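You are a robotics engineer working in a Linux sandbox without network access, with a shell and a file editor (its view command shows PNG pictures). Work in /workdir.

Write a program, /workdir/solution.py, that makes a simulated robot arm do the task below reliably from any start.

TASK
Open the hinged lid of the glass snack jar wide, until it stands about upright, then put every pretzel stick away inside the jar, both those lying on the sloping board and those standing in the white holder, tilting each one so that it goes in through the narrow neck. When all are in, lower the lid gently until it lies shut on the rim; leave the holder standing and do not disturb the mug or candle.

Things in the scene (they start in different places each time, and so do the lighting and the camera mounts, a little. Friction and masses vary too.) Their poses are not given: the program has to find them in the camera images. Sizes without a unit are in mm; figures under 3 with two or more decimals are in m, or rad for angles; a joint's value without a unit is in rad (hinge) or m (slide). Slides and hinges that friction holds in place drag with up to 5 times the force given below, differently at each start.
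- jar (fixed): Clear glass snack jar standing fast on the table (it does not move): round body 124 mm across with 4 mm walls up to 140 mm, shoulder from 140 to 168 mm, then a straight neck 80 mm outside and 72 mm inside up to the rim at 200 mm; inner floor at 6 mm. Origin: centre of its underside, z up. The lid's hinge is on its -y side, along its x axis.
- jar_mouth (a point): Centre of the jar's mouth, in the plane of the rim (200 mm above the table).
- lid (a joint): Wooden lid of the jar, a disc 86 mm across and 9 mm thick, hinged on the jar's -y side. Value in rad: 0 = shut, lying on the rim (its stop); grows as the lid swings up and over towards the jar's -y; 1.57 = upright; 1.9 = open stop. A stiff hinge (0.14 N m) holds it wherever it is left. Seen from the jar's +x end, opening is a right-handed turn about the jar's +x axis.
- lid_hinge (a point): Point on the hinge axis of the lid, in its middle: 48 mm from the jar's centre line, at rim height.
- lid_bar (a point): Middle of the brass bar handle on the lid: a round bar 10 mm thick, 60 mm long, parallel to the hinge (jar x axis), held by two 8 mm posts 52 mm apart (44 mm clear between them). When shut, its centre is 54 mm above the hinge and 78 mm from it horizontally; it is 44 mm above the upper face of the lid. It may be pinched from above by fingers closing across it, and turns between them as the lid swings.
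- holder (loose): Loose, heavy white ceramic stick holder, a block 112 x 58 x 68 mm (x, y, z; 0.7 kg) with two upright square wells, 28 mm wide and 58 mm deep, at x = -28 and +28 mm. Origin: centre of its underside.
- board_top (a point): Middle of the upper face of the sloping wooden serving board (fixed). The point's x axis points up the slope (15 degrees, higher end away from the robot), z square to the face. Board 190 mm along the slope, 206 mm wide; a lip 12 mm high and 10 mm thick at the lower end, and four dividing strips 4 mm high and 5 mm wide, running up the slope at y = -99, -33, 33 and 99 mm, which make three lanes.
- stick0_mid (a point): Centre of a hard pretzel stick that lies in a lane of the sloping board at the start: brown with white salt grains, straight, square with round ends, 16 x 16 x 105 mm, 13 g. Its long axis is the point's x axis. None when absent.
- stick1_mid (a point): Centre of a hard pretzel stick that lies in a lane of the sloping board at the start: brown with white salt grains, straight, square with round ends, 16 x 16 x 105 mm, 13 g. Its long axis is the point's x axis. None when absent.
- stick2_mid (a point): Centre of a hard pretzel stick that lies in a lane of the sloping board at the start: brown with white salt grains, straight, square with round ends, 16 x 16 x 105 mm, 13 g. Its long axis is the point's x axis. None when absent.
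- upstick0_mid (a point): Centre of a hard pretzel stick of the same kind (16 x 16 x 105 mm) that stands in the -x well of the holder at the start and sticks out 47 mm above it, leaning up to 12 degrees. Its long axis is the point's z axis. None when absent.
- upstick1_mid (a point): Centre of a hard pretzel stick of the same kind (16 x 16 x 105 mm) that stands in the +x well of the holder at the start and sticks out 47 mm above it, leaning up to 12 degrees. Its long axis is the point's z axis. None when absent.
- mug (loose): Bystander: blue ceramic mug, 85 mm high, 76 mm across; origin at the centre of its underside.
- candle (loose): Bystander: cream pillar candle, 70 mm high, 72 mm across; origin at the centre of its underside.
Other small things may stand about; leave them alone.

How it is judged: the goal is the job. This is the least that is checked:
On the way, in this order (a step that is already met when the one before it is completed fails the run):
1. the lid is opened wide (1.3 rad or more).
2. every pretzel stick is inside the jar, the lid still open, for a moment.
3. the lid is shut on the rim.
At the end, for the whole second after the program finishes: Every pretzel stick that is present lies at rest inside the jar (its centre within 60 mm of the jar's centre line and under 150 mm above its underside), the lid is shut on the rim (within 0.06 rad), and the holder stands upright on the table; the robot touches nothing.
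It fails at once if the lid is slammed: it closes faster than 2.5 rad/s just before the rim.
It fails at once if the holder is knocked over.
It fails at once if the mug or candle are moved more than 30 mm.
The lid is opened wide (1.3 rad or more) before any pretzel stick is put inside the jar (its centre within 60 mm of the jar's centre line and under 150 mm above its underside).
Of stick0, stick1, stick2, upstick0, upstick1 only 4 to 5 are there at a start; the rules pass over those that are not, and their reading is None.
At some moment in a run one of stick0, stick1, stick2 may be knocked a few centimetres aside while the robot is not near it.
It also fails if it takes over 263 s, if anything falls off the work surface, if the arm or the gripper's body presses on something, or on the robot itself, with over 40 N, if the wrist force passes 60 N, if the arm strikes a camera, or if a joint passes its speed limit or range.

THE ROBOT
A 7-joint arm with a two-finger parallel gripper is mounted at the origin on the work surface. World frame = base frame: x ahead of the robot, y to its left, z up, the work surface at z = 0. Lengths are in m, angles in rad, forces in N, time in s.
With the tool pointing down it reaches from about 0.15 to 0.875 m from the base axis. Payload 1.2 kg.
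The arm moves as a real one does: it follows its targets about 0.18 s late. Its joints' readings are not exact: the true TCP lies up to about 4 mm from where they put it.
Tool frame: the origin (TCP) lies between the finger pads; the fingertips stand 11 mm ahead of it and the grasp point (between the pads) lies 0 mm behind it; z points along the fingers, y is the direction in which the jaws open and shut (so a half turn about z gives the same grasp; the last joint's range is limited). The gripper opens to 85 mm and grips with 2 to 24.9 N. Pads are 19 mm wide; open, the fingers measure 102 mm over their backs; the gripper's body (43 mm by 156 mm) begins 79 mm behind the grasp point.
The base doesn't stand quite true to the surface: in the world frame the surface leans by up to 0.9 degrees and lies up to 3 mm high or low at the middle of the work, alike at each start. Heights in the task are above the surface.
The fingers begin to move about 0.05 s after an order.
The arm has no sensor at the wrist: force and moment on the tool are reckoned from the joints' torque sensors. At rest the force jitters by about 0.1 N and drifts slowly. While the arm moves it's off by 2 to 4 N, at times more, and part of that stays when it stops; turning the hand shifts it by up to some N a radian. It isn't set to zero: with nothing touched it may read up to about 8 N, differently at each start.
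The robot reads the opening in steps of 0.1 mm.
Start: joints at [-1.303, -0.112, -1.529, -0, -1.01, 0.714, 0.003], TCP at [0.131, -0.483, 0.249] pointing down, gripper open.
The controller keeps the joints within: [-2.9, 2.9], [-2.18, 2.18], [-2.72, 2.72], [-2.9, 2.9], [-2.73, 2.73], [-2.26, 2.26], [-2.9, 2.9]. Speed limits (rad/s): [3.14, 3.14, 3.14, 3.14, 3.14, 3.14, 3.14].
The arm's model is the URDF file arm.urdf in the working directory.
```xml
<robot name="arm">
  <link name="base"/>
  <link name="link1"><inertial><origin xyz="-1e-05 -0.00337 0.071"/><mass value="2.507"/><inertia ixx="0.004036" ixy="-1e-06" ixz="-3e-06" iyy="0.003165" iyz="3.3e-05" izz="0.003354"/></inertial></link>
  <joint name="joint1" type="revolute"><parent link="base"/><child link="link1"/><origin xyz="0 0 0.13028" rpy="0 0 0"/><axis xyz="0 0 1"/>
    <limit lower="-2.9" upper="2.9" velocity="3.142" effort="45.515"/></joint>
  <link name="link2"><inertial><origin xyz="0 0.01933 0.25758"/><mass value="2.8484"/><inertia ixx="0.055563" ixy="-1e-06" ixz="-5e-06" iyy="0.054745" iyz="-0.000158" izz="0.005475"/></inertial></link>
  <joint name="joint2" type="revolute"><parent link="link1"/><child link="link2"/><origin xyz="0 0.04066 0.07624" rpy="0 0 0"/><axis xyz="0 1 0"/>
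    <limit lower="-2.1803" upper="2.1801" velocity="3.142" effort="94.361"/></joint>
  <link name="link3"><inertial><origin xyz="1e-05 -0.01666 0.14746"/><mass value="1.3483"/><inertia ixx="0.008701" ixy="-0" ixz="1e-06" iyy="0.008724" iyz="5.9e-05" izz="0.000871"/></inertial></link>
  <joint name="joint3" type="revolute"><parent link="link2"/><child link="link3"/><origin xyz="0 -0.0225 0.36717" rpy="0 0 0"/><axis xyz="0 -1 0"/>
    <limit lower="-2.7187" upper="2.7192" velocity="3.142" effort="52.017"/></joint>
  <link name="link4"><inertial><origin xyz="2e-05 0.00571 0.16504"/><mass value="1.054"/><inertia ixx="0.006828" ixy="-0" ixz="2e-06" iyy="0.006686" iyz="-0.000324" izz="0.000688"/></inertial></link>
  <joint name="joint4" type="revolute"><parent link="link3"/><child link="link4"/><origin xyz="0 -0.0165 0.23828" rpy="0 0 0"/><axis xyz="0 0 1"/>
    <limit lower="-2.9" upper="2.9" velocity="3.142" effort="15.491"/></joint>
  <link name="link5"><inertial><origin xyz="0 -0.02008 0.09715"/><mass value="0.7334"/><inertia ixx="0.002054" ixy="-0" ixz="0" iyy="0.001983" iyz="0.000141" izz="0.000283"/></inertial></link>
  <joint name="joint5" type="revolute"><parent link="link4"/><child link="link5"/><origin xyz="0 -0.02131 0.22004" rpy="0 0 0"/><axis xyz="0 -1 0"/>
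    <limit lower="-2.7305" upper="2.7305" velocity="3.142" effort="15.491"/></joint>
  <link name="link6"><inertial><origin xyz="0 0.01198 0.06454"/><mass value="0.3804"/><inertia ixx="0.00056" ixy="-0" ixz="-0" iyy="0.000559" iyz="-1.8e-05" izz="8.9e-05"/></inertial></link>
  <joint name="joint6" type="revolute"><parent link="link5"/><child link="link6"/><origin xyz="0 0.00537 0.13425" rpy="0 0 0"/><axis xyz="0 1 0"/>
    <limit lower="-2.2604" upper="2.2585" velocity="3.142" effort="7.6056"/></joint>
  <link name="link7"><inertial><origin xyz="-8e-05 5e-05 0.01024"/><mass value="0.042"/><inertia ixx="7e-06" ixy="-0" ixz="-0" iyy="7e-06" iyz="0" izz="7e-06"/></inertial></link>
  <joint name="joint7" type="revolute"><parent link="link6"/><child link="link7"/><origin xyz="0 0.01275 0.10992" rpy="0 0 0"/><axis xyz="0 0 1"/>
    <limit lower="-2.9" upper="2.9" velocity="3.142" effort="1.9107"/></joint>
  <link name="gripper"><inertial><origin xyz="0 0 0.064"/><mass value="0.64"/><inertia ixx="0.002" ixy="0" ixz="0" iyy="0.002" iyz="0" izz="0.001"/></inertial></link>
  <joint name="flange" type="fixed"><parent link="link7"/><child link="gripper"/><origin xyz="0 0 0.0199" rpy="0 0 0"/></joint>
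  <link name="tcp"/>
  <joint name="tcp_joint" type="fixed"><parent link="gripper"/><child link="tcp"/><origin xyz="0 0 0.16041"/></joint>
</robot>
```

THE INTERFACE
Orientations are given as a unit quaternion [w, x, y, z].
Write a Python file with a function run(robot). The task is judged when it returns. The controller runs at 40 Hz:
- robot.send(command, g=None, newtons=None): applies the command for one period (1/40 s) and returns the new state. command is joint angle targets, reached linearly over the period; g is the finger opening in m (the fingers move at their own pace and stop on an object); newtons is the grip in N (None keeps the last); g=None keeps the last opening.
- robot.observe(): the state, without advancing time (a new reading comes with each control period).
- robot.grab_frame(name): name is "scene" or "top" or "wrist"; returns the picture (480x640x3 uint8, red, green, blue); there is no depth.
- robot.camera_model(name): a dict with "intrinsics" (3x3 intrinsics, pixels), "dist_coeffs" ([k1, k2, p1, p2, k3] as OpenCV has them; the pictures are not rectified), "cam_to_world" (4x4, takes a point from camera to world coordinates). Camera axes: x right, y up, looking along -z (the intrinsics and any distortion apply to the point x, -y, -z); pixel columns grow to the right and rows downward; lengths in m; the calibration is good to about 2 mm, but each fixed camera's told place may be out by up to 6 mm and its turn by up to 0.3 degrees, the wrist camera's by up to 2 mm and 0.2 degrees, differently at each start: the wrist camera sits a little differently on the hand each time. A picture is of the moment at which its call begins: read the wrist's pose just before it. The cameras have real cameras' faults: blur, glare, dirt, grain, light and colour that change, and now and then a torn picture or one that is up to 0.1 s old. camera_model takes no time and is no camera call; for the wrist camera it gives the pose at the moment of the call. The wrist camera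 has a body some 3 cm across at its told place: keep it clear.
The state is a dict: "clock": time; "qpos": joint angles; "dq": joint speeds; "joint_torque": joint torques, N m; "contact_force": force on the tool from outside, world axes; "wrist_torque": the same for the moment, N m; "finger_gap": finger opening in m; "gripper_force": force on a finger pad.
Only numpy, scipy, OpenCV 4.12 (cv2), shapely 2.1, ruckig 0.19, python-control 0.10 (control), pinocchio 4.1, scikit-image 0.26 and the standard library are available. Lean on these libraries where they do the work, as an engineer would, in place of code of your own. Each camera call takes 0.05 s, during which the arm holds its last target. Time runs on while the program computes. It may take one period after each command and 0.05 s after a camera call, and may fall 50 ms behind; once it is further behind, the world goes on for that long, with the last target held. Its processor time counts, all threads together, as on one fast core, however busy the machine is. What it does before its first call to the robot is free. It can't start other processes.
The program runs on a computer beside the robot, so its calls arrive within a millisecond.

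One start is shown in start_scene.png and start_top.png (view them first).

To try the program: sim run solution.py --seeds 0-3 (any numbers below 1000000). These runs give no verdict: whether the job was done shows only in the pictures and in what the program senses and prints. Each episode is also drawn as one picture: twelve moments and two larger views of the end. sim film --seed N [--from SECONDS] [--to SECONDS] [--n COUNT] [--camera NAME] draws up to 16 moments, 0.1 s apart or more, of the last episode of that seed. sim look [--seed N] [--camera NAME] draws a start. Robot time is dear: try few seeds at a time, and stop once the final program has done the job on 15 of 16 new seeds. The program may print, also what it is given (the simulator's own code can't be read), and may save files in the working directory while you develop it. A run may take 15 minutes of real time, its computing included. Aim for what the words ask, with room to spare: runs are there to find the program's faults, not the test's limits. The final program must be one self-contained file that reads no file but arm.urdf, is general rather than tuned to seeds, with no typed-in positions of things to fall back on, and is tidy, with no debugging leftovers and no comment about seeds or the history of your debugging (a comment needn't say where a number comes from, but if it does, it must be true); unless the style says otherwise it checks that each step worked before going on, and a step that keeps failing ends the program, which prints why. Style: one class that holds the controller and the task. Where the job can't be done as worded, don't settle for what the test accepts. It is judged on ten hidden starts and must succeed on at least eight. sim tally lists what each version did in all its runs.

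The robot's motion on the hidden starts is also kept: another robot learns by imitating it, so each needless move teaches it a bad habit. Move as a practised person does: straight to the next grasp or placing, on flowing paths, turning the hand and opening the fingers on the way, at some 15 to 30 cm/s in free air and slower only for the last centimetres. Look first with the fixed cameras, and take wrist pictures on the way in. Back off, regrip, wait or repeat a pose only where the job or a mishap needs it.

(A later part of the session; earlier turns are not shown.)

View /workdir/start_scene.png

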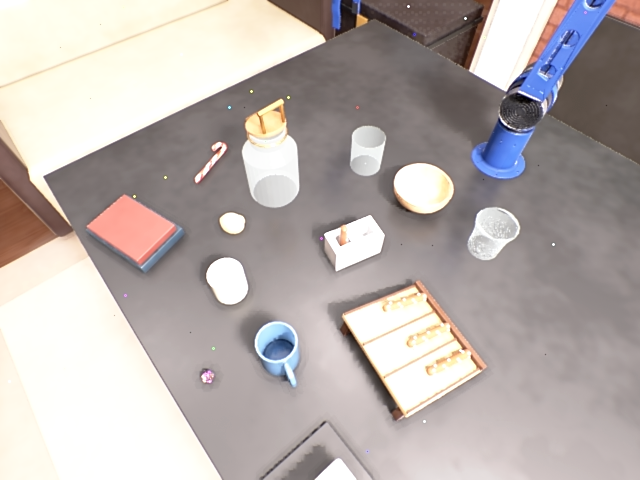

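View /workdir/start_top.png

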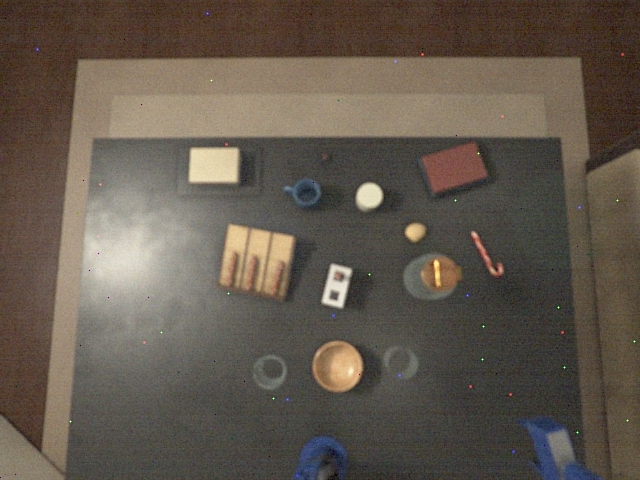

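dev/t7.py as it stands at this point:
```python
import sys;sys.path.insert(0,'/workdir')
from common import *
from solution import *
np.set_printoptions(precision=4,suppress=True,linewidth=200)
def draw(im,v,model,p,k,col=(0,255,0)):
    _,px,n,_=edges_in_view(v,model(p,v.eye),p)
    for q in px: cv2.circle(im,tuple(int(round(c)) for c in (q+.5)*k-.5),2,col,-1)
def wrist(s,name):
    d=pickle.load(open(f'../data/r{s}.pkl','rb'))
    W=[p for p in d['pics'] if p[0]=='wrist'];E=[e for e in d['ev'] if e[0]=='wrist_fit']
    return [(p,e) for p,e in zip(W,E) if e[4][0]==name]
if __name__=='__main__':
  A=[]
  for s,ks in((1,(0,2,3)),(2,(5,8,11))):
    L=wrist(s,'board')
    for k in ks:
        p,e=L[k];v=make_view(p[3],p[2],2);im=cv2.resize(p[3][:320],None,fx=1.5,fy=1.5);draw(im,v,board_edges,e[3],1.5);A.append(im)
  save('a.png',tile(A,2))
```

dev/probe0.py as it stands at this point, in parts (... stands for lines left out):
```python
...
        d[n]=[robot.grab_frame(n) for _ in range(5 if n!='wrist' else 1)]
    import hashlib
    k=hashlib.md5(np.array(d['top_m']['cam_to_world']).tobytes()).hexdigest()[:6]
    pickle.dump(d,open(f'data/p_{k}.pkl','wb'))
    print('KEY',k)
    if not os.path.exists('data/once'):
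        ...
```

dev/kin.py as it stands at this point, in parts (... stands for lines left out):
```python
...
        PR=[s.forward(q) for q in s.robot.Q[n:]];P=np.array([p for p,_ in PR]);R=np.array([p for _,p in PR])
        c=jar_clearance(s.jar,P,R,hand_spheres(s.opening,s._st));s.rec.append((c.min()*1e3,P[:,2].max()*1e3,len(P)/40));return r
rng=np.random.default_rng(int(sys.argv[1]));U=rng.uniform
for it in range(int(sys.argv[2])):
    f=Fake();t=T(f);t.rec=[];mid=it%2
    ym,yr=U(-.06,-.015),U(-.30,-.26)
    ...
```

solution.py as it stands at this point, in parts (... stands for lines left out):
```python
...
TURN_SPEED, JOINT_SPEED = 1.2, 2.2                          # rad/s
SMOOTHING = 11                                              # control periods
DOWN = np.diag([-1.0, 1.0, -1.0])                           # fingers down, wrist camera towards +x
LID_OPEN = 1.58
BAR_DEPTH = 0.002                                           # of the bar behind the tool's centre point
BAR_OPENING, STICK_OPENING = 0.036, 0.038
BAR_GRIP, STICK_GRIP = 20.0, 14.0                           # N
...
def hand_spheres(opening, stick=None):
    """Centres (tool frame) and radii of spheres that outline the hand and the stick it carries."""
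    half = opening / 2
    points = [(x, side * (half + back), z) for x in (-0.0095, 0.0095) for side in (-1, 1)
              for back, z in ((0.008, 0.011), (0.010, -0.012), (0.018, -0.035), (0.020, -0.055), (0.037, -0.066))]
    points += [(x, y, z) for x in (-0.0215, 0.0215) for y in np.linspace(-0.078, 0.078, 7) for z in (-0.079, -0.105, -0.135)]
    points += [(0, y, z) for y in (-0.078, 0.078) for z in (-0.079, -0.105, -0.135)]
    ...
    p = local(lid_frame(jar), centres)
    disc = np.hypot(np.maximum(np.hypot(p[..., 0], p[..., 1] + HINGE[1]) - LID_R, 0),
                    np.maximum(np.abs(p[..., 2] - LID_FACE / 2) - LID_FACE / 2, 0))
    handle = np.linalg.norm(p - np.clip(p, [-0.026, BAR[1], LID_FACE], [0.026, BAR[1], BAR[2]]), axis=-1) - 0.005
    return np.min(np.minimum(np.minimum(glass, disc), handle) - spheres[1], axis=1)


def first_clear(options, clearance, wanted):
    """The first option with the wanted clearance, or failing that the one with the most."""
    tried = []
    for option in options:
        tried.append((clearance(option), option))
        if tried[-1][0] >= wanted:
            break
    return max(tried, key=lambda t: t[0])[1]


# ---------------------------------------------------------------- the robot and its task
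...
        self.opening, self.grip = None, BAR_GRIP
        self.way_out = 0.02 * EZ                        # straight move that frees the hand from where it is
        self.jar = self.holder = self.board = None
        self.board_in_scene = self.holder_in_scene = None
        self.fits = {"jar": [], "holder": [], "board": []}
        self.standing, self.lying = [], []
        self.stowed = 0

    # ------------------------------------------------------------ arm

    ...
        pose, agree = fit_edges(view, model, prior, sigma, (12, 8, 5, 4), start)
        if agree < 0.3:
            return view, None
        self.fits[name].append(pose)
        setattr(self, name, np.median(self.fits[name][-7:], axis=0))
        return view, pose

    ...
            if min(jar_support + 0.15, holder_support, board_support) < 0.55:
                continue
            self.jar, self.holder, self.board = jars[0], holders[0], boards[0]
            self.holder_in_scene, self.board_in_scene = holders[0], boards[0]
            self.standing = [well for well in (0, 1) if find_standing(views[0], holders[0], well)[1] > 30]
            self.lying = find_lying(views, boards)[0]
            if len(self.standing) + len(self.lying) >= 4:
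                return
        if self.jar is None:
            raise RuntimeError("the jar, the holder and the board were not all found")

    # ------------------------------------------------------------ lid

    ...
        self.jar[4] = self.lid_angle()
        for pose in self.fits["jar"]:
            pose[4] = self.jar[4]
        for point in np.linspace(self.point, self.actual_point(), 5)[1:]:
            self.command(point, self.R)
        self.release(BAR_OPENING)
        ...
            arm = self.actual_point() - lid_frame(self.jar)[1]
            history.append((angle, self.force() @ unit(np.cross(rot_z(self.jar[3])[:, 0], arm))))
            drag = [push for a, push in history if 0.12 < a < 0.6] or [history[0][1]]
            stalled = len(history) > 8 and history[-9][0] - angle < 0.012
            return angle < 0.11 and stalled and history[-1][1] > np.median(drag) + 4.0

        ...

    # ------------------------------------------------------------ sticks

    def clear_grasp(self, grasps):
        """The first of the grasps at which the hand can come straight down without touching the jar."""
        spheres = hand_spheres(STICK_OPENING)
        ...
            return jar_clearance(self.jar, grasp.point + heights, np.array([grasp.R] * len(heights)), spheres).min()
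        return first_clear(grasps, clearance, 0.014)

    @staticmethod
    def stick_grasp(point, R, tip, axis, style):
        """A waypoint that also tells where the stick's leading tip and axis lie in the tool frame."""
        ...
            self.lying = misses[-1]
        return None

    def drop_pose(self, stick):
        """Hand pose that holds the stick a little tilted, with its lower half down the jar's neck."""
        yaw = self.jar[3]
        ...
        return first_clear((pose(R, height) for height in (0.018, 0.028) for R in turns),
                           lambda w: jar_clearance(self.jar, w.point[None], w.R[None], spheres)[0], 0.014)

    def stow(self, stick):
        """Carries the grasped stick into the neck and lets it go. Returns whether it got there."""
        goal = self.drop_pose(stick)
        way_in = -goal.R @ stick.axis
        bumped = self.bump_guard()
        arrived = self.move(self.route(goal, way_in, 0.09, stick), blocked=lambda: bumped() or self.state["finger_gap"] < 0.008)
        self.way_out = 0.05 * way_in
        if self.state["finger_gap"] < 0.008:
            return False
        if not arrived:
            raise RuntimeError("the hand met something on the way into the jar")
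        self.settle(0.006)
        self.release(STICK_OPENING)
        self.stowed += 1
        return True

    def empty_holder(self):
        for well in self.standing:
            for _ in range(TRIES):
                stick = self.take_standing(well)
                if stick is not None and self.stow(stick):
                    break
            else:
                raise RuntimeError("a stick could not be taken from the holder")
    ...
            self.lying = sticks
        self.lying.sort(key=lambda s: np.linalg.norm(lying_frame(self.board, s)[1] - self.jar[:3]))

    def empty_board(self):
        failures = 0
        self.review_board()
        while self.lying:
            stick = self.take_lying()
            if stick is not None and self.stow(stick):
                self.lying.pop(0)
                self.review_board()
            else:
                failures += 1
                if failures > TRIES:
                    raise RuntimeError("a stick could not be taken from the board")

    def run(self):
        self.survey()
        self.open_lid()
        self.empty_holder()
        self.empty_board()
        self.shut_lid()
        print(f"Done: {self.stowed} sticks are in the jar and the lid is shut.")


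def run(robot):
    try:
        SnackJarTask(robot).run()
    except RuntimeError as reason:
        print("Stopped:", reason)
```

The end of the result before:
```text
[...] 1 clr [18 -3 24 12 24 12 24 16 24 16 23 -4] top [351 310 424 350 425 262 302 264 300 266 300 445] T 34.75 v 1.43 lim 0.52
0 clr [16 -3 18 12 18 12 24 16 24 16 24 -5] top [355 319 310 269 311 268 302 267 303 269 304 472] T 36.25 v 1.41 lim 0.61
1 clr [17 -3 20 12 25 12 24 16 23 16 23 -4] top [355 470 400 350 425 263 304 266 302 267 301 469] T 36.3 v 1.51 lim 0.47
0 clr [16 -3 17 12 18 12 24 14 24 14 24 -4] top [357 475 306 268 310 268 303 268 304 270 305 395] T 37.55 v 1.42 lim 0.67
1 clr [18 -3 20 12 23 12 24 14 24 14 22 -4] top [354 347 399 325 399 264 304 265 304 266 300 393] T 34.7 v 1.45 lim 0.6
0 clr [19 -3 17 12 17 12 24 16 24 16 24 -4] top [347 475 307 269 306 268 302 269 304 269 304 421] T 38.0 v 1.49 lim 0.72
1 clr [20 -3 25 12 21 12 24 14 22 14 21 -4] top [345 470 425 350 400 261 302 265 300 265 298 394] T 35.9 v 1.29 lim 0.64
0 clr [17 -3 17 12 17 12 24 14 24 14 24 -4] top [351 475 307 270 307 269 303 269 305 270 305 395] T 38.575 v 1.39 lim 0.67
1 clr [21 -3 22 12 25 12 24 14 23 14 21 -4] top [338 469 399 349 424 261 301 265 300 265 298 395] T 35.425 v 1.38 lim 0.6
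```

```bash
cd /workdir; python - <<'E'
s=open('solution.py').read()
def rep(a,b,new):
    global s
    i=s.index(a);j=s.index(b,i);s=s[:i]+new+s[j:]
def sub(a,b):
    global s
    assert a in s,a
    s=s.replace(a,b)
rep("    handle = np.linalg.norm(p - np.clip","\n\ndef first_clear",'''    p[..., 0] = np.abs(p[..., 0])
    bar = np.linalg.norm(p - np.clip(p, BAR, BAR + 0.026 * EX), axis=-1) - 0.005
    posts = np.linalg.norm(p - np.clip(p, [0.026, BAR[1], LID_FACE], BAR + 0.026 * EX), axis=-1) - 0.004
    return np.min(np.min([glass, disc, bar, posts], axis=0) - spheres[1], axis=1)
''')
sub('''or failing that the one with the most."""''','''or failing that the first with nearly the most."""''')
sub('''            break
    return max(tried, key=lambda t: t[0])[1]''','''            return option
    most = max(room for room, _ in tried)
    return next(option for room, option in tried if room > most - 0.002)''')
sub("len(history) > 8 and history[-9][0] - angle < 0.012","len(history) > 5 and history[-5][0] - angle < 0.006")
sub("np.linspace(self.point, self.actual_point(), 5)[1:]","np.linspace(self.point, self.actual_point(), 4)[1:]")
sub("self.fits[name][-7:]","self.fits[name]")
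sub("""            self.holder_in_scene, self.board_in_scene = holders[0], boards[0]
            self.standing = [well for well in (0, 1) if find_standing(views[0], holders[0], well)[1] > 30]
""","""            self.board_in_scene = boards[0]
            self.standing = [well for well in (0, 1)
                             if np.mean([find_standing(v, h, well)[1] for v, h in zip(views, holders)]) > 25]
""")
sub("        self.board_in_scene = self.holder_in_scene = None\n","        self.board_in_scene = None                      # the board as the scene camera, with its own error, sees it\n")
sub("""        if self.jar is None:
            raise RuntimeError("the jar, the holder and the board were not all found")""","""        if self.jar is None:
            raise RuntimeError("the jar, the holder and the board were not all found")
        print("Fewer than four sticks were seen; going on with those.")""")
rep("    @staticmethod\n    def stick_grasp","    def drop_pose",'''    @staticmethod
    def stick_grasp(point, R, opening, tip, axis):
        """A waypoint that also holds the finger opening, and the stick's leading tip and axis in the tool frame."""
        grasp = waypoint(point, R, LAST_SPEED)
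        grasp.opening, grasp.tip, grasp.axis = opening, local((R, point), tip), axis @ R
        return grasp

    def standing_grasp(self, well, offset, turn):
        R, end = standing_frame(self.holder, well, offset)
        return self.stick_grasp(end - 0.012 * R[:, 2], hand(self.holder[3] + turn), STICK_OPENING,
                                end - (STICK_LEN - STICK_R) * R[:, 2], -R[:, 2])

    def lying_grasp(self, slant, roll, lift):
        """Grasp near the upper end of the first lying stick, the fingers slanting towards its lower end."""
        frame = lying_frame(self.board, self.lying[0])
        R = frame[0] @ rot_x(roll) @ rot_y(slant) @ DOWN
        point = place(frame, 0.020 * EX)
        room = [np.linalg.norm(local(lying_frame(self.board, other), point)[1:]) for other in self.lying[1:]]
        opening = np.clip(2 * (min(room, default=1.0) - STICK_R - FINGER - 0.003), 0.027, STICK_OPENING)
        corners = [(x, side * (opening / 2 + FINGER), FINGERTIP) for x in (-PAD / 2, PAD / 2) for side in (-1, 1)]
        tips = local(board_frame(self.board), place((R, point), corners))
        over_strip = any(tips[:, 1].min() - 0.005 < y < tips[:, 1].max() + 0.005 for y in STRIPS_Y)
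        point = point + frame[0][:, 2] * ((0.005 if over_strip else 0.0025) + lift - tips[:, 2].min())
        return self.stick_grasp(point, R, opening, place(frame, -STICK_LEN / 2 * EX), -frame[0][:, 0])

    def take(self, grasp, look, widest, gone=lambda: False):
        """Goes for a stick, unless it turns out to be gone(). Returns whether the fingers hold it."""
        self.opening = grasp.opening
        bumped = self.bump_guard()
        self.move(self.route(grasp, EZ, 0.16), look, (0.10, 0.07, 0.045), lambda: gone() or bumped())
        if gone() or self.point[2] > grasp.point[2] + 0.03:
            self.way_out = 0.04 * EZ
            return False
        self.way_out = 0.13 * EZ
        if self.pinch(STICK_GRIP, 0.012, widest):
            return True
        self.release(STICK_OPENING)
        return False

    def take_standing(self, well):
        """Goes for the stick in a well. Returns the grasp if it holds."""
        turn = first_clear((0, -np.pi / 2, np.pi / 2),
                           lambda t: self.descent_clearance(self.standing_grasp(well, np.zeros(2), t)), 0.014)
        grasp = self.standing_grasp(well, np.zeros(2), turn)
        offsets = []

        def look():
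            nonlocal grasp
            view, holder = self.wrist_fit("holder", holder_edges, [0.01, 0.01, 0.001, 0.1])
            if holder is not None:
                offsets.append(find_standing(view, holder, well)[0])
                grasp = self.standing_grasp(well, np.median(offsets, axis=0), turn)
            return grasp
        held = self.take(grasp, look, 0.025)
        return grasp if held else None

    def take_lying(self, lift):
        """Goes for the first lying stick, correcting the list by what the wrist sees. Returns the grasp if it holds."""
        expected = self.lying[0]
        style = first_clear(LYING_GRASPS, lambda s: self.descent_clearance(self.lying_grasp(*s, lift)), 0.014)
        grasp = self.lying_grasp(*style, lift)
        sightings, misses = [], []

        def moved(stick):
            """How far a stick lies from the expected one. Sliding along the slope counts half."""
            return np.hypot(0.5 * (stick[0] - expected[0]), stick[1] - expected[1])

        def look():
            nonlocal grasp
            view, board = self.wrist_fit("board", board_edges, [0.01, 0.01, 0.01, 0.1, 0.001])
            if board is None:
                return None
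            sticks = sorted(find_lying([view], [board])[0], key=moved)
            if sticks and moved(sticks[0]) < 0.045:
                sightings.append(sticks[0])
                self.lying[0] = np.median(sightings, axis=0)
            else:
                misses.append(sticks)
            grasp = self.lying_grasp(*style, lift)
            self.opening = grasp.opening
            return grasp

        def gone():
            return len(misses) > 1 and not sightings
        if self.take(grasp, look, 0.020, gone):
            return grasp
        if gone():
            self.lying = misses[-1] or self.lying[1:]
        return None

''')
rep("    def clear_grasp","    @staticmethod",'''    def descent_clearance(self, grasp):
        """Room between the hand and the jar while the hand comes straight down to a grasp."""
        points = grasp.point + np.arange(0, 0.16, 0.015)[:, None] * EZ
        return jar_clearance(self.jar, points, np.array([grasp.R] * len(points)), hand_spheres(grasp.opening)).min()

''')
sub("LID_OPEN = 1.58\n","LID_OPEN = 1.58\n")
sub("TRIES = 3\n","""FINGERTIP, FINGER, PAD = 0.011, 0.008, 0.019                # reach beyond the centre point, thickness, width
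LYING_GRASPS = ((0.70, 0), (0.70, 0.2), (0.70, -0.2), (0.85, 0), (0.40, 0.3), (0.40, -0.3))     # slant and roll
TRIES = 3
""")
sub("for x in (-0.0095, 0.0095) for side in (-1, 1)\n              for back, z in ((0.008, 0.011),","for x in (-PAD / 2, PAD / 2) for side in (-1, 1)\n              for back, z in ((FINGER, FINGERTIP),")
rep("    def stow(self","    def empty_holder",'''    def stow(self, stick):
        """Carries the grasped stick into the neck and lets it go. Returns False if it slipped out on the way."""
        def lost():
            return self.state["finger_gap"] < 0.008

        goal = self.drop_pose(stick)
        way_in = -goal.R @ stick.axis
        for _ in range(TRIES):
            bumped = self.bump_guard()
            arrived = self.move(self.route(goal, way_in, 0.09, stick), blocked=lambda: bumped() or lost())
            self.way_out = 0.05 * way_in
            if lost():
                self.slipped = True
                return False
            if arrived:
                self.settle(0.006)
                self.release(STICK_OPENING)
                self.stowed += 1
                return True
        raise RuntimeError("the hand keeps meeting something on the way into the jar")

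''')
sub("self.stowed = 0\n","self.stowed, self.slipped = 0, False\n")
rep("    def empty_board","def run(robot)",'''    def empty_board(self):
        failures = 0
        self.review_board()
        while self.lying:
            # A failed pinch may have been too high for the stick, or low enough to catch a strip.
            stick = self.take_lying((0.0, -0.002, 0.002, 0.0)[failures])
            if stick is not None and self.stow(stick):
                failures = 0
                self.lying.pop(0)
                self.review_board()
            else:
                failures += 1
                if failures > TRIES:
                    raise RuntimeError("a stick could not be taken from the board")

    def run(self):
        self.survey()
        seen = len(self.standing) + len(self.lying)
        self.open_lid()
        self.empty_holder()
        self.empty_board()
        if self.stowed < (seen if self.slipped else min(seen, 4)):
            raise RuntimeError(f"only {self.stowed} of {seen} sticks are in the jar, and no more can be found")
        self.shut_lid()
        print(f"Done: {self.stowed} of the {seen} sticks first seen are in the jar, and the lid is shut.")


''')
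open('solution.py','w').write(s)
E
sed -i 's/for it in range/for it in range/' dev/kin.py; python dev/kin.py 1 14
cat > dev/probe0.py <<'E'
import numpy as np, pickle, hashlib
def run(robot):
    d={}
    for n in ('scene','top'):
        d[n+'_m']=robot.camera_model(n)
        d[n]=[robot.grab_frame(n) for _ in range(3)]
    k=hashlib.md5(np.array(d['top_m']['cam_to_world']).tobytes()).hexdigest()[:6]
    pickle.dump(d,open(f'data/p_{k}.pkl','wb'))
    print('KEY',k)
E
sim run dev/probe0.py --seeds 12-47 > dev/out.txt; python - <<'P'
import re,os
for l in open('dev/out.txt'):
    m=re.match(r'seed (\d+):',l)
    if m: s=m[1]
    m=re.search(r'KEY (\w+)',l)
    if m: os.replace(f'data/p_{m[1]}.pkl',f'data/s{s}.pkl')
P
cd dev; cat > t9.py <<'E'
from t7 import *
np.set_printoptions(precision=3)
A=[]
for i in range(12,48):
    d=load(i);V=[make_view(np.sort(d[n][:3],0)[1],d[n+'_m']) for n in('scene','top')]
    (j,js),(h,hs),(b,bs)=(f(*V) for f in(find_jar,find_holder,find_board))
    st=[[round(find_standing(v,hh,w)[1]) for v,hh in zip(V,h)] for w in(0,1)];ly,c=find_lying(V,b)
    print(i,j[0],h[0],b[0][:4],np.round([js,hs,bs],2),st,np.round(c),np.round(find_lying(V[:1],b[:1])[1]),'n',len(ly)+sum(np.mean(x)>25 for x in st),'dis',[round(np.linalg.norm((x[0]-x[1])[:2])*1e3) for x in(j,h,b)])
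    im=np.sort(d['scene'][:3],0)[1].copy()
    for m,p in((jar_edges,j[0]),(holder_edges,h[0]),(board_edges,b[0])):
        for q in edges_in_view(V[0],m(p,V[0].eye),p)[1].round().astype(int): im[q[1],q[0]]=(0,255,0)
    for x in ly: cv2.line(im,*[tuple(q) for q in project(V[0],place(lying_frame(b[0],x),[-.05*EX,.05*EX])).round().astype(int)],(0,0,255),1)
    im=im[50:430,215:535].copy();cv2.putText(im,str(i),(5,20),0,.7,(0,255,0),2);A.append(im)
save('a.png',tile(A[:18],6));save('b.png',tile(A[18:],6))
E
python t9.py
```

View /workdir/pics/a.png

View /workdir/pics/b.png

```text
0 clr [21 11 18 12 18 12 24 16 24 16 24 10] top [341 326 310 269 306 268 302 268 303 268 304 360] T 35.675 v 1.35 lim 0.57
1 clr [21 12 21 12 25 12 24 16 24 14 23 12] top [358 309 399 325 399 263 302 265 301 267 300 358] T 32.7 v 1.29 lim 0.49
0 clr [21 11 17 12 17 12 24 16 24 16 24 10] top [349 326 307 270 307 268 303 269 304 268 304 360] T 36.875 v 1.27 lim 0.72
1 clr [21 11 20 12 24 12 24 14 23 14 22 12] top [336 307 399 324 399 262 302 264 300 265 299 357] T 33.2 v 1.46 lim 0.57
0 clr [21 11 17 12 17 12 24 16 24 16 24 10] top [351 326 307 269 306 268 302 268 304 268 304 360] T 36.175 v 1.25 lim 0.73
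1 clr [21 11 25 12 21 12 24 14 24 14 23 12] top [354 307 424 349 399 262 303 266 301 265 300 357] T 33.875 v 1.36 lim 0.59
0 clr [21 11 17 12 17 12 24 16 24 16 24 12] top [350 326 307 270 307 268 303 268 304 269 305 359] T 36.85 v 1.35 lim 0.65
1 clr [21 12 20 12 25 12 20 14 23 14 23 12] top [358 309 399 349 424 261 297 264 299 265 300 358] T 33.675 v 1.36 lim 0.59
0 clr [21 11 18 12 18 12 24 16 24 16 24 10] top [338 326 311 269 311 268 303 268 303 268 304 360] T 36.0 v 1.27 lim 0.57
1 clr [21 12 20 12 25 12 24 14 23 14 24 12] top [348 309 399 349 424 262 304 264 301 266 301 357] T 33.725 v 1.26 lim 0.53
0 clr [21 11 17 12 17 12 24 16 24 16 24 10] top [334 326 307 269 307 267 301 268 303 268 304 360] T 35.825 v 1.25 lim 0.63
1 clr [21 12 22 12 19 12 24 14 19 14 22 12] top [355 311 399 349 399 262 301 263 297 266 299 358] T 33.575 v 1.37 lim 0.65
0 clr [21 11 17 12 18 12 24 16 24 16 24 10] top [344 326 306 270 307 269 303 268 304 269 305 360] T 36.525 v 1.29 lim 0.61
1 clr [21 12 22 12 19 12 21 14 21 14 24 12] top [336 308 398 348 398 262 298 265 298 265 300 358] T 33.575 v 1.38 lim 0.57
12 [ 0.512 -0.297  0.    -0.22   0.312] [ 0.507 -0.021  0.    -0.387] [ 0.567  0.19   0.036 -0.239] [0.58 0.84 0.77] [[69, 69], [71, 69]] [37. 34.] [47. 46.] n 4 dis [9, 1, 2]
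13 [ 0.478 -0.273 -0.001 -0.181  0.015] [ 0.561 -0.025  0.    -0.504] [ 0.572  0.208  0.039 -0.252] [0.54 0.85 0.78] [[90, 29], [87, 26]] [29. 27.] [49. 42.] n 4 dis [16, 11, 9]
14 [ 0.54  -0.283 -0.001  0.305  0.219] [ 0.562 -0.042  0.     0.219] [0.541 0.238 0.041 0.089] [0.59 0.85 0.79] [[9, 9], [107, 58]] [37. 36. 35.] [47. 47. 44.] n 4 dis [6, 2, 3]
15 [ 0.543 -0.029 -0.001 -0.36   0.017] [ 0.534 -0.294 -0.    -0.158] [0.573 0.237 0.038 0.03 ] [0.56 0.85 0.78] [[92, 38], [90, 39]] [33. 33.] [45. 44.] n 4 dis [8, 5, 1]
16 [ 0.54  -0.299 -0.001 -0.159  0.197] [ 0.54  -0.036 -0.     0.356] [ 0.561  0.205  0.032 -0.211] [0.54 0.86 0.79] [[87, 52], [80, 52]] [31. 29.] [41. 40.] n 4 dis [6, 13, 11]
17 [ 0.566 -0.053  0.    -0.096  0.102] [ 0.503 -0.288  0.     0.103] [ 0.5    0.206  0.04  -0.249] [0.57 0.83 0.67] [[84, 32], [90, 49]] [19. 17.] [15. 10.] n 4 dis [11, 11, 10]
18 [ 0.573 -0.283 -0.001 -0.31   0.104] [ 0.522 -0.027  0.     0.07 ] [0.508 0.21  0.036 0.239] [0.61 0.78 0.78] [[100, 62], [103, 61]] [44. 42.] [50. 49.] n 4 dis [8, 1, 4]
19 [ 0.502 -0.279 -0.001 -0.38   0.193] [ 0.516 -0.021  0.     0.035] [ 0.566  0.248  0.042 -0.052] [0.57 0.87 0.78] [[94, 44], [98, 41]] [33. 30. 29.] [48. 46. 45.] n 5 dis [18, 11, 8]
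20 [ 0.514 -0.308 -0.001 -0.001  0.14 ] [ 0.506 -0.046  0.     0.48 ] [ 0.532  0.225  0.039 -0.124] [0.59 0.85 0.78] [[108, 53], [108, 49]] [40. 38.] [49. 47.] n 4 dis [8, 2, 3]
21 [ 0.552 -0.039 -0.    -0.326  0.285] [ 0.539 -0.27   0.    -0.397] [0.548 0.2   0.041 0.292] [0.54 0.83 0.76] [[33, 49], [38, 43]] [24. 24. 23.] [25. 25. 23.] n 5 dis [15, 13, 11]
22 [ 0.515 -0.268  0.     0.06   0.237] [ 0.51  -0.049  0.     0.335] [ 0.535  0.229  0.039 -0.016] [0.54 0.85 0.82] [[91, 49], [76, 40]] [38. 35. 32.] [50. 46. 44.] n 5 dis [10, 6, 7]
23 [ 0.542 -0.034 -0.001 -0.315  0.301] [ 0.538 -0.269  0.    -0.298] [ 0.531  0.218  0.04  -0.264] [0.58 0.85 0.81] [[89, 39], [96, 37]] [36. 35.] [49. 47.] n 4 dis [8, 10, 10]
24 [ 0.531 -0.284 -0.     0.11   0.149] [ 0.511 -0.041  0.    -0.404] [0.561 0.234 0.039 0.268] [0.59 0.84 0.82] [[4, 1], [89, 41]] [35. 33. 32.] [44. 44. 41.] n 4 dis [12, 7, 5]
25 [ 0.488 -0.066 -0.001 -0.118  0.208] [ 0.475 -0.296  0.     0.281] [ 0.512  0.233  0.038 -0.093] [0.58 0.84 0.79] [[0, 4], [98, 40]] [26. 25. 23.] [43. 41. 37.] n 4 dis [7, 4, 3]
26 [ 0.527 -0.047 -0.001  0.301  0.273] [ 0.562 -0.274  0.    -0.337] [0.512 0.225 0.039 0.28 ] [0.6  0.85 0.78] [[95, 38], [85, 34]] [35. 35. 34.] [50. 50. 47.] n 5 dis [5, 9, 9]
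27 [ 0.573 -0.273  0.    -0.152  0.09 ] [ 0.551 -0.045  0.    -0.268] [0.576 0.215 0.041 0.216] [0.59 0.74 0.66] [[29, 64], [31, 62]] [17. 15. 12.] [23. 20. 15.] n 5 dis [7, 7, 9]
28 [ 0.561 -0.021  0.    -0.394  0.19 ] [ 0.482 -0.283  0.     0.43 ] [0.559 0.214 0.039 0.188] [0.62 0.84 0.8 ] [[83, 38], [97, 39]] [23. 19.] [28. 23.] n 4 dis [3, 2, 1]
29 [ 0.485 -0.046 -0.    -0.231  0.3  ] [ 0.496 -0.303 -0.    -0.133] [0.521 0.233 0.038 0.287] [0.55 0.82 0.61] [[45, 30], [58, 36]] [24. 24. 16.] [28. 25. 13.] n 5 dis [7, 5, 5]
30 [ 0.499 -0.045 -0.001  0.044 -0.003] [ 0.557 -0.27   0.    -0.383] [0.546 0.207 0.04  0.239] [0.6  0.86 0.78] [[97, 42], [96, 39]] [34. 33. 31.] [46. 45. 45.] n 5 dis [1, 2, 11]
31 [ 0.541 -0.309 -0.    -0.017  0.361] [ 0.566 -0.06   0.    -0.322] [0.519 0.223 0.044 0.124] [0.57 0.85 0.79] [[91, 54], [79, 44]] [41. 39. 38.] [52. 51. 51.] n 5 dis [19, 15, 11]
32 [ 0.539 -0.273 -0.    -0.155  0.365] [ 0.488 -0.039  0.     0.165] [0.53  0.209 0.046 0.059] [0.58 0.86 0.74] [[95, 28], [99, 27]] [34. 34.] [50. 49.] n 4 dis [18, 14, 9]
33 [ 0.53  -0.295 -0.    -0.216  0.358] [ 0.519 -0.039  0.     0.031] [ 0.533  0.206  0.045 -0.236] [0.58 0.85 0.72] [[79, 43], [74, 45]] [36. 35. 32.] [49. 48. 47.] n 5 dis [10, 5, 7]
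34 [ 0.477 -0.03  -0.     0.118 -0.003] [ 0.528 -0.278  0.     0.393] [0.575 0.243 0.044 0.159] [0.6  0.84 0.83] [[102, 56], [102, 52]] [36. 33. 32.] [42. 38. 38.] n 5 dis [3, 3, 8]
35 [ 0.484 -0.312 -0.001  0.368  0.212] [ 0.512 -0.049  0.     0.401] [0.571 0.232 0.042 0.286] [0.58 0.83 0.75] [[2, 5], [98, 49]] [37. 36. 34.] [48. 47. 46.] n 4 dis [12, 7, 4]
36 [ 0.491 -0.044 -0.    -0.288  0.296] [ 0.544 -0.28   0.     0.368] [0.507 0.213 0.041 0.09 ] [0.59 0.84 0.75] [[111, 49], [113, 47]] [37. 36. 34.] [48. 48. 47.] n 5 dis [5, 7, 8]
37 [ 0.509 -0.287 -0.     0.155 -0.027] [ 0.553 -0.03  -0.    -0.437] [ 0.51   0.244  0.039 -0.156] [0.6  0.83 0.76] [[99, 67], [96, 66]] [44. 44. 44.] [50. 49. 49.] n 5 dis [7, 2, 2]
38 [ 0.52  -0.059 -0.001  0.096  0.311] [ 0.567 -0.309  0.    -0.01 ] [0.534 0.192 0.043 0.139] [0.59 0.85 0.77] [[87, 37], [90, 42]] [37. 35.] [48. 47.] n 4 dis [17, 17, 8]
39 [ 0.536 -0.276 -0.001 -0.156 -0.011] [ 0.533 -0.036  0.    -0.278] [ 0.553  0.239  0.037 -0.174] [0.52 0.83 0.81] [[46, 45], [0, 1]] [35. 34. 32.] [46. 46. 45.] n 4 dis [3, 3, 5]
40 [ 0.546 -0.269 -0.001 -0.364  0.104] [ 0.553 -0.028  0.    -0.166] [0.556 0.202 0.043 0.081] [0.58 0.83 0.79] [[84, 63], [21, 14]] [35. 34. 33.] [45. 45. 41.] n 4 dis [5, 12, 14]
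41 [ 0.571 -0.031 -0.001  0.25   0.321] [ 0.56  -0.291  0.     0.095] [ 0.546  0.236  0.045 -0.1  ] [0.57 0.85 0.8 ] [[101, 55], [103, 54]] [35. 34. 33.] [51. 50. 49.] n 5 dis [7, 8, 4]
42 [ 0.557 -0.047 -0.001  0.178  0.294] [ 0.49  -0.271  0.     0.282] [0.538 0.21  0.046 0.084] [0.6  0.84 0.78] [[111, 37], [113, 38]] [37. 36.] [51. 50.] n 4 dis [5, 3, 4]
43 [ 0.54  -0.06  -0.001  0.265 -0.019] [ 0.536 -0.293  0.    -0.238] [ 0.532  0.25   0.043 -0.133] [0.56 0.84 0.76] [[82, 34], [84, 35]] [27. 26. 23.] [36. 34. 30.] n 5 dis [5, 2, 4]
44 [ 0.492 -0.054 -0.001  0.374  0.041] [ 0.5   -0.272 -0.    -0.17 ] [0.551 0.245 0.04  0.264] [0.6  0.83 0.68] [[57, 34], [75, 42]] [25. 21.] [21. 16.] n 4 dis [6, 2, 3]
45 [ 0.529 -0.041 -0.     0.232  0.058] [ 0.525 -0.276  0.     0.094] [0.547 0.228 0.044 0.135] [0.66 0.69 0.71] [[106, 34], [103, 29]] [27. 26. 20.] [38. 35. 30.] n 5 dis [13, 9, 10]
46 [ 0.568 -0.06   0.001  0.092  0.331] [ 0.573 -0.297  0.     0.268] [0.56  0.242 0.041 0.174] [0.59 0.83 0.78] [[110, 25], [111, 31]] [33. 33.] [44. 43.] n 4 dis [4, 3, 5]
47 [ 0.551 -0.034 -0.002 -0.309 -0.008] [ 0.576 -0.293  0.     0.349] [0.509 0.233 0.037 0.036] [0.59 0.82 0.8 ] [[98, 33], [71, 35]] [34. 34.] [47. 45.] n 4 dis [15, 11, 13]
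```

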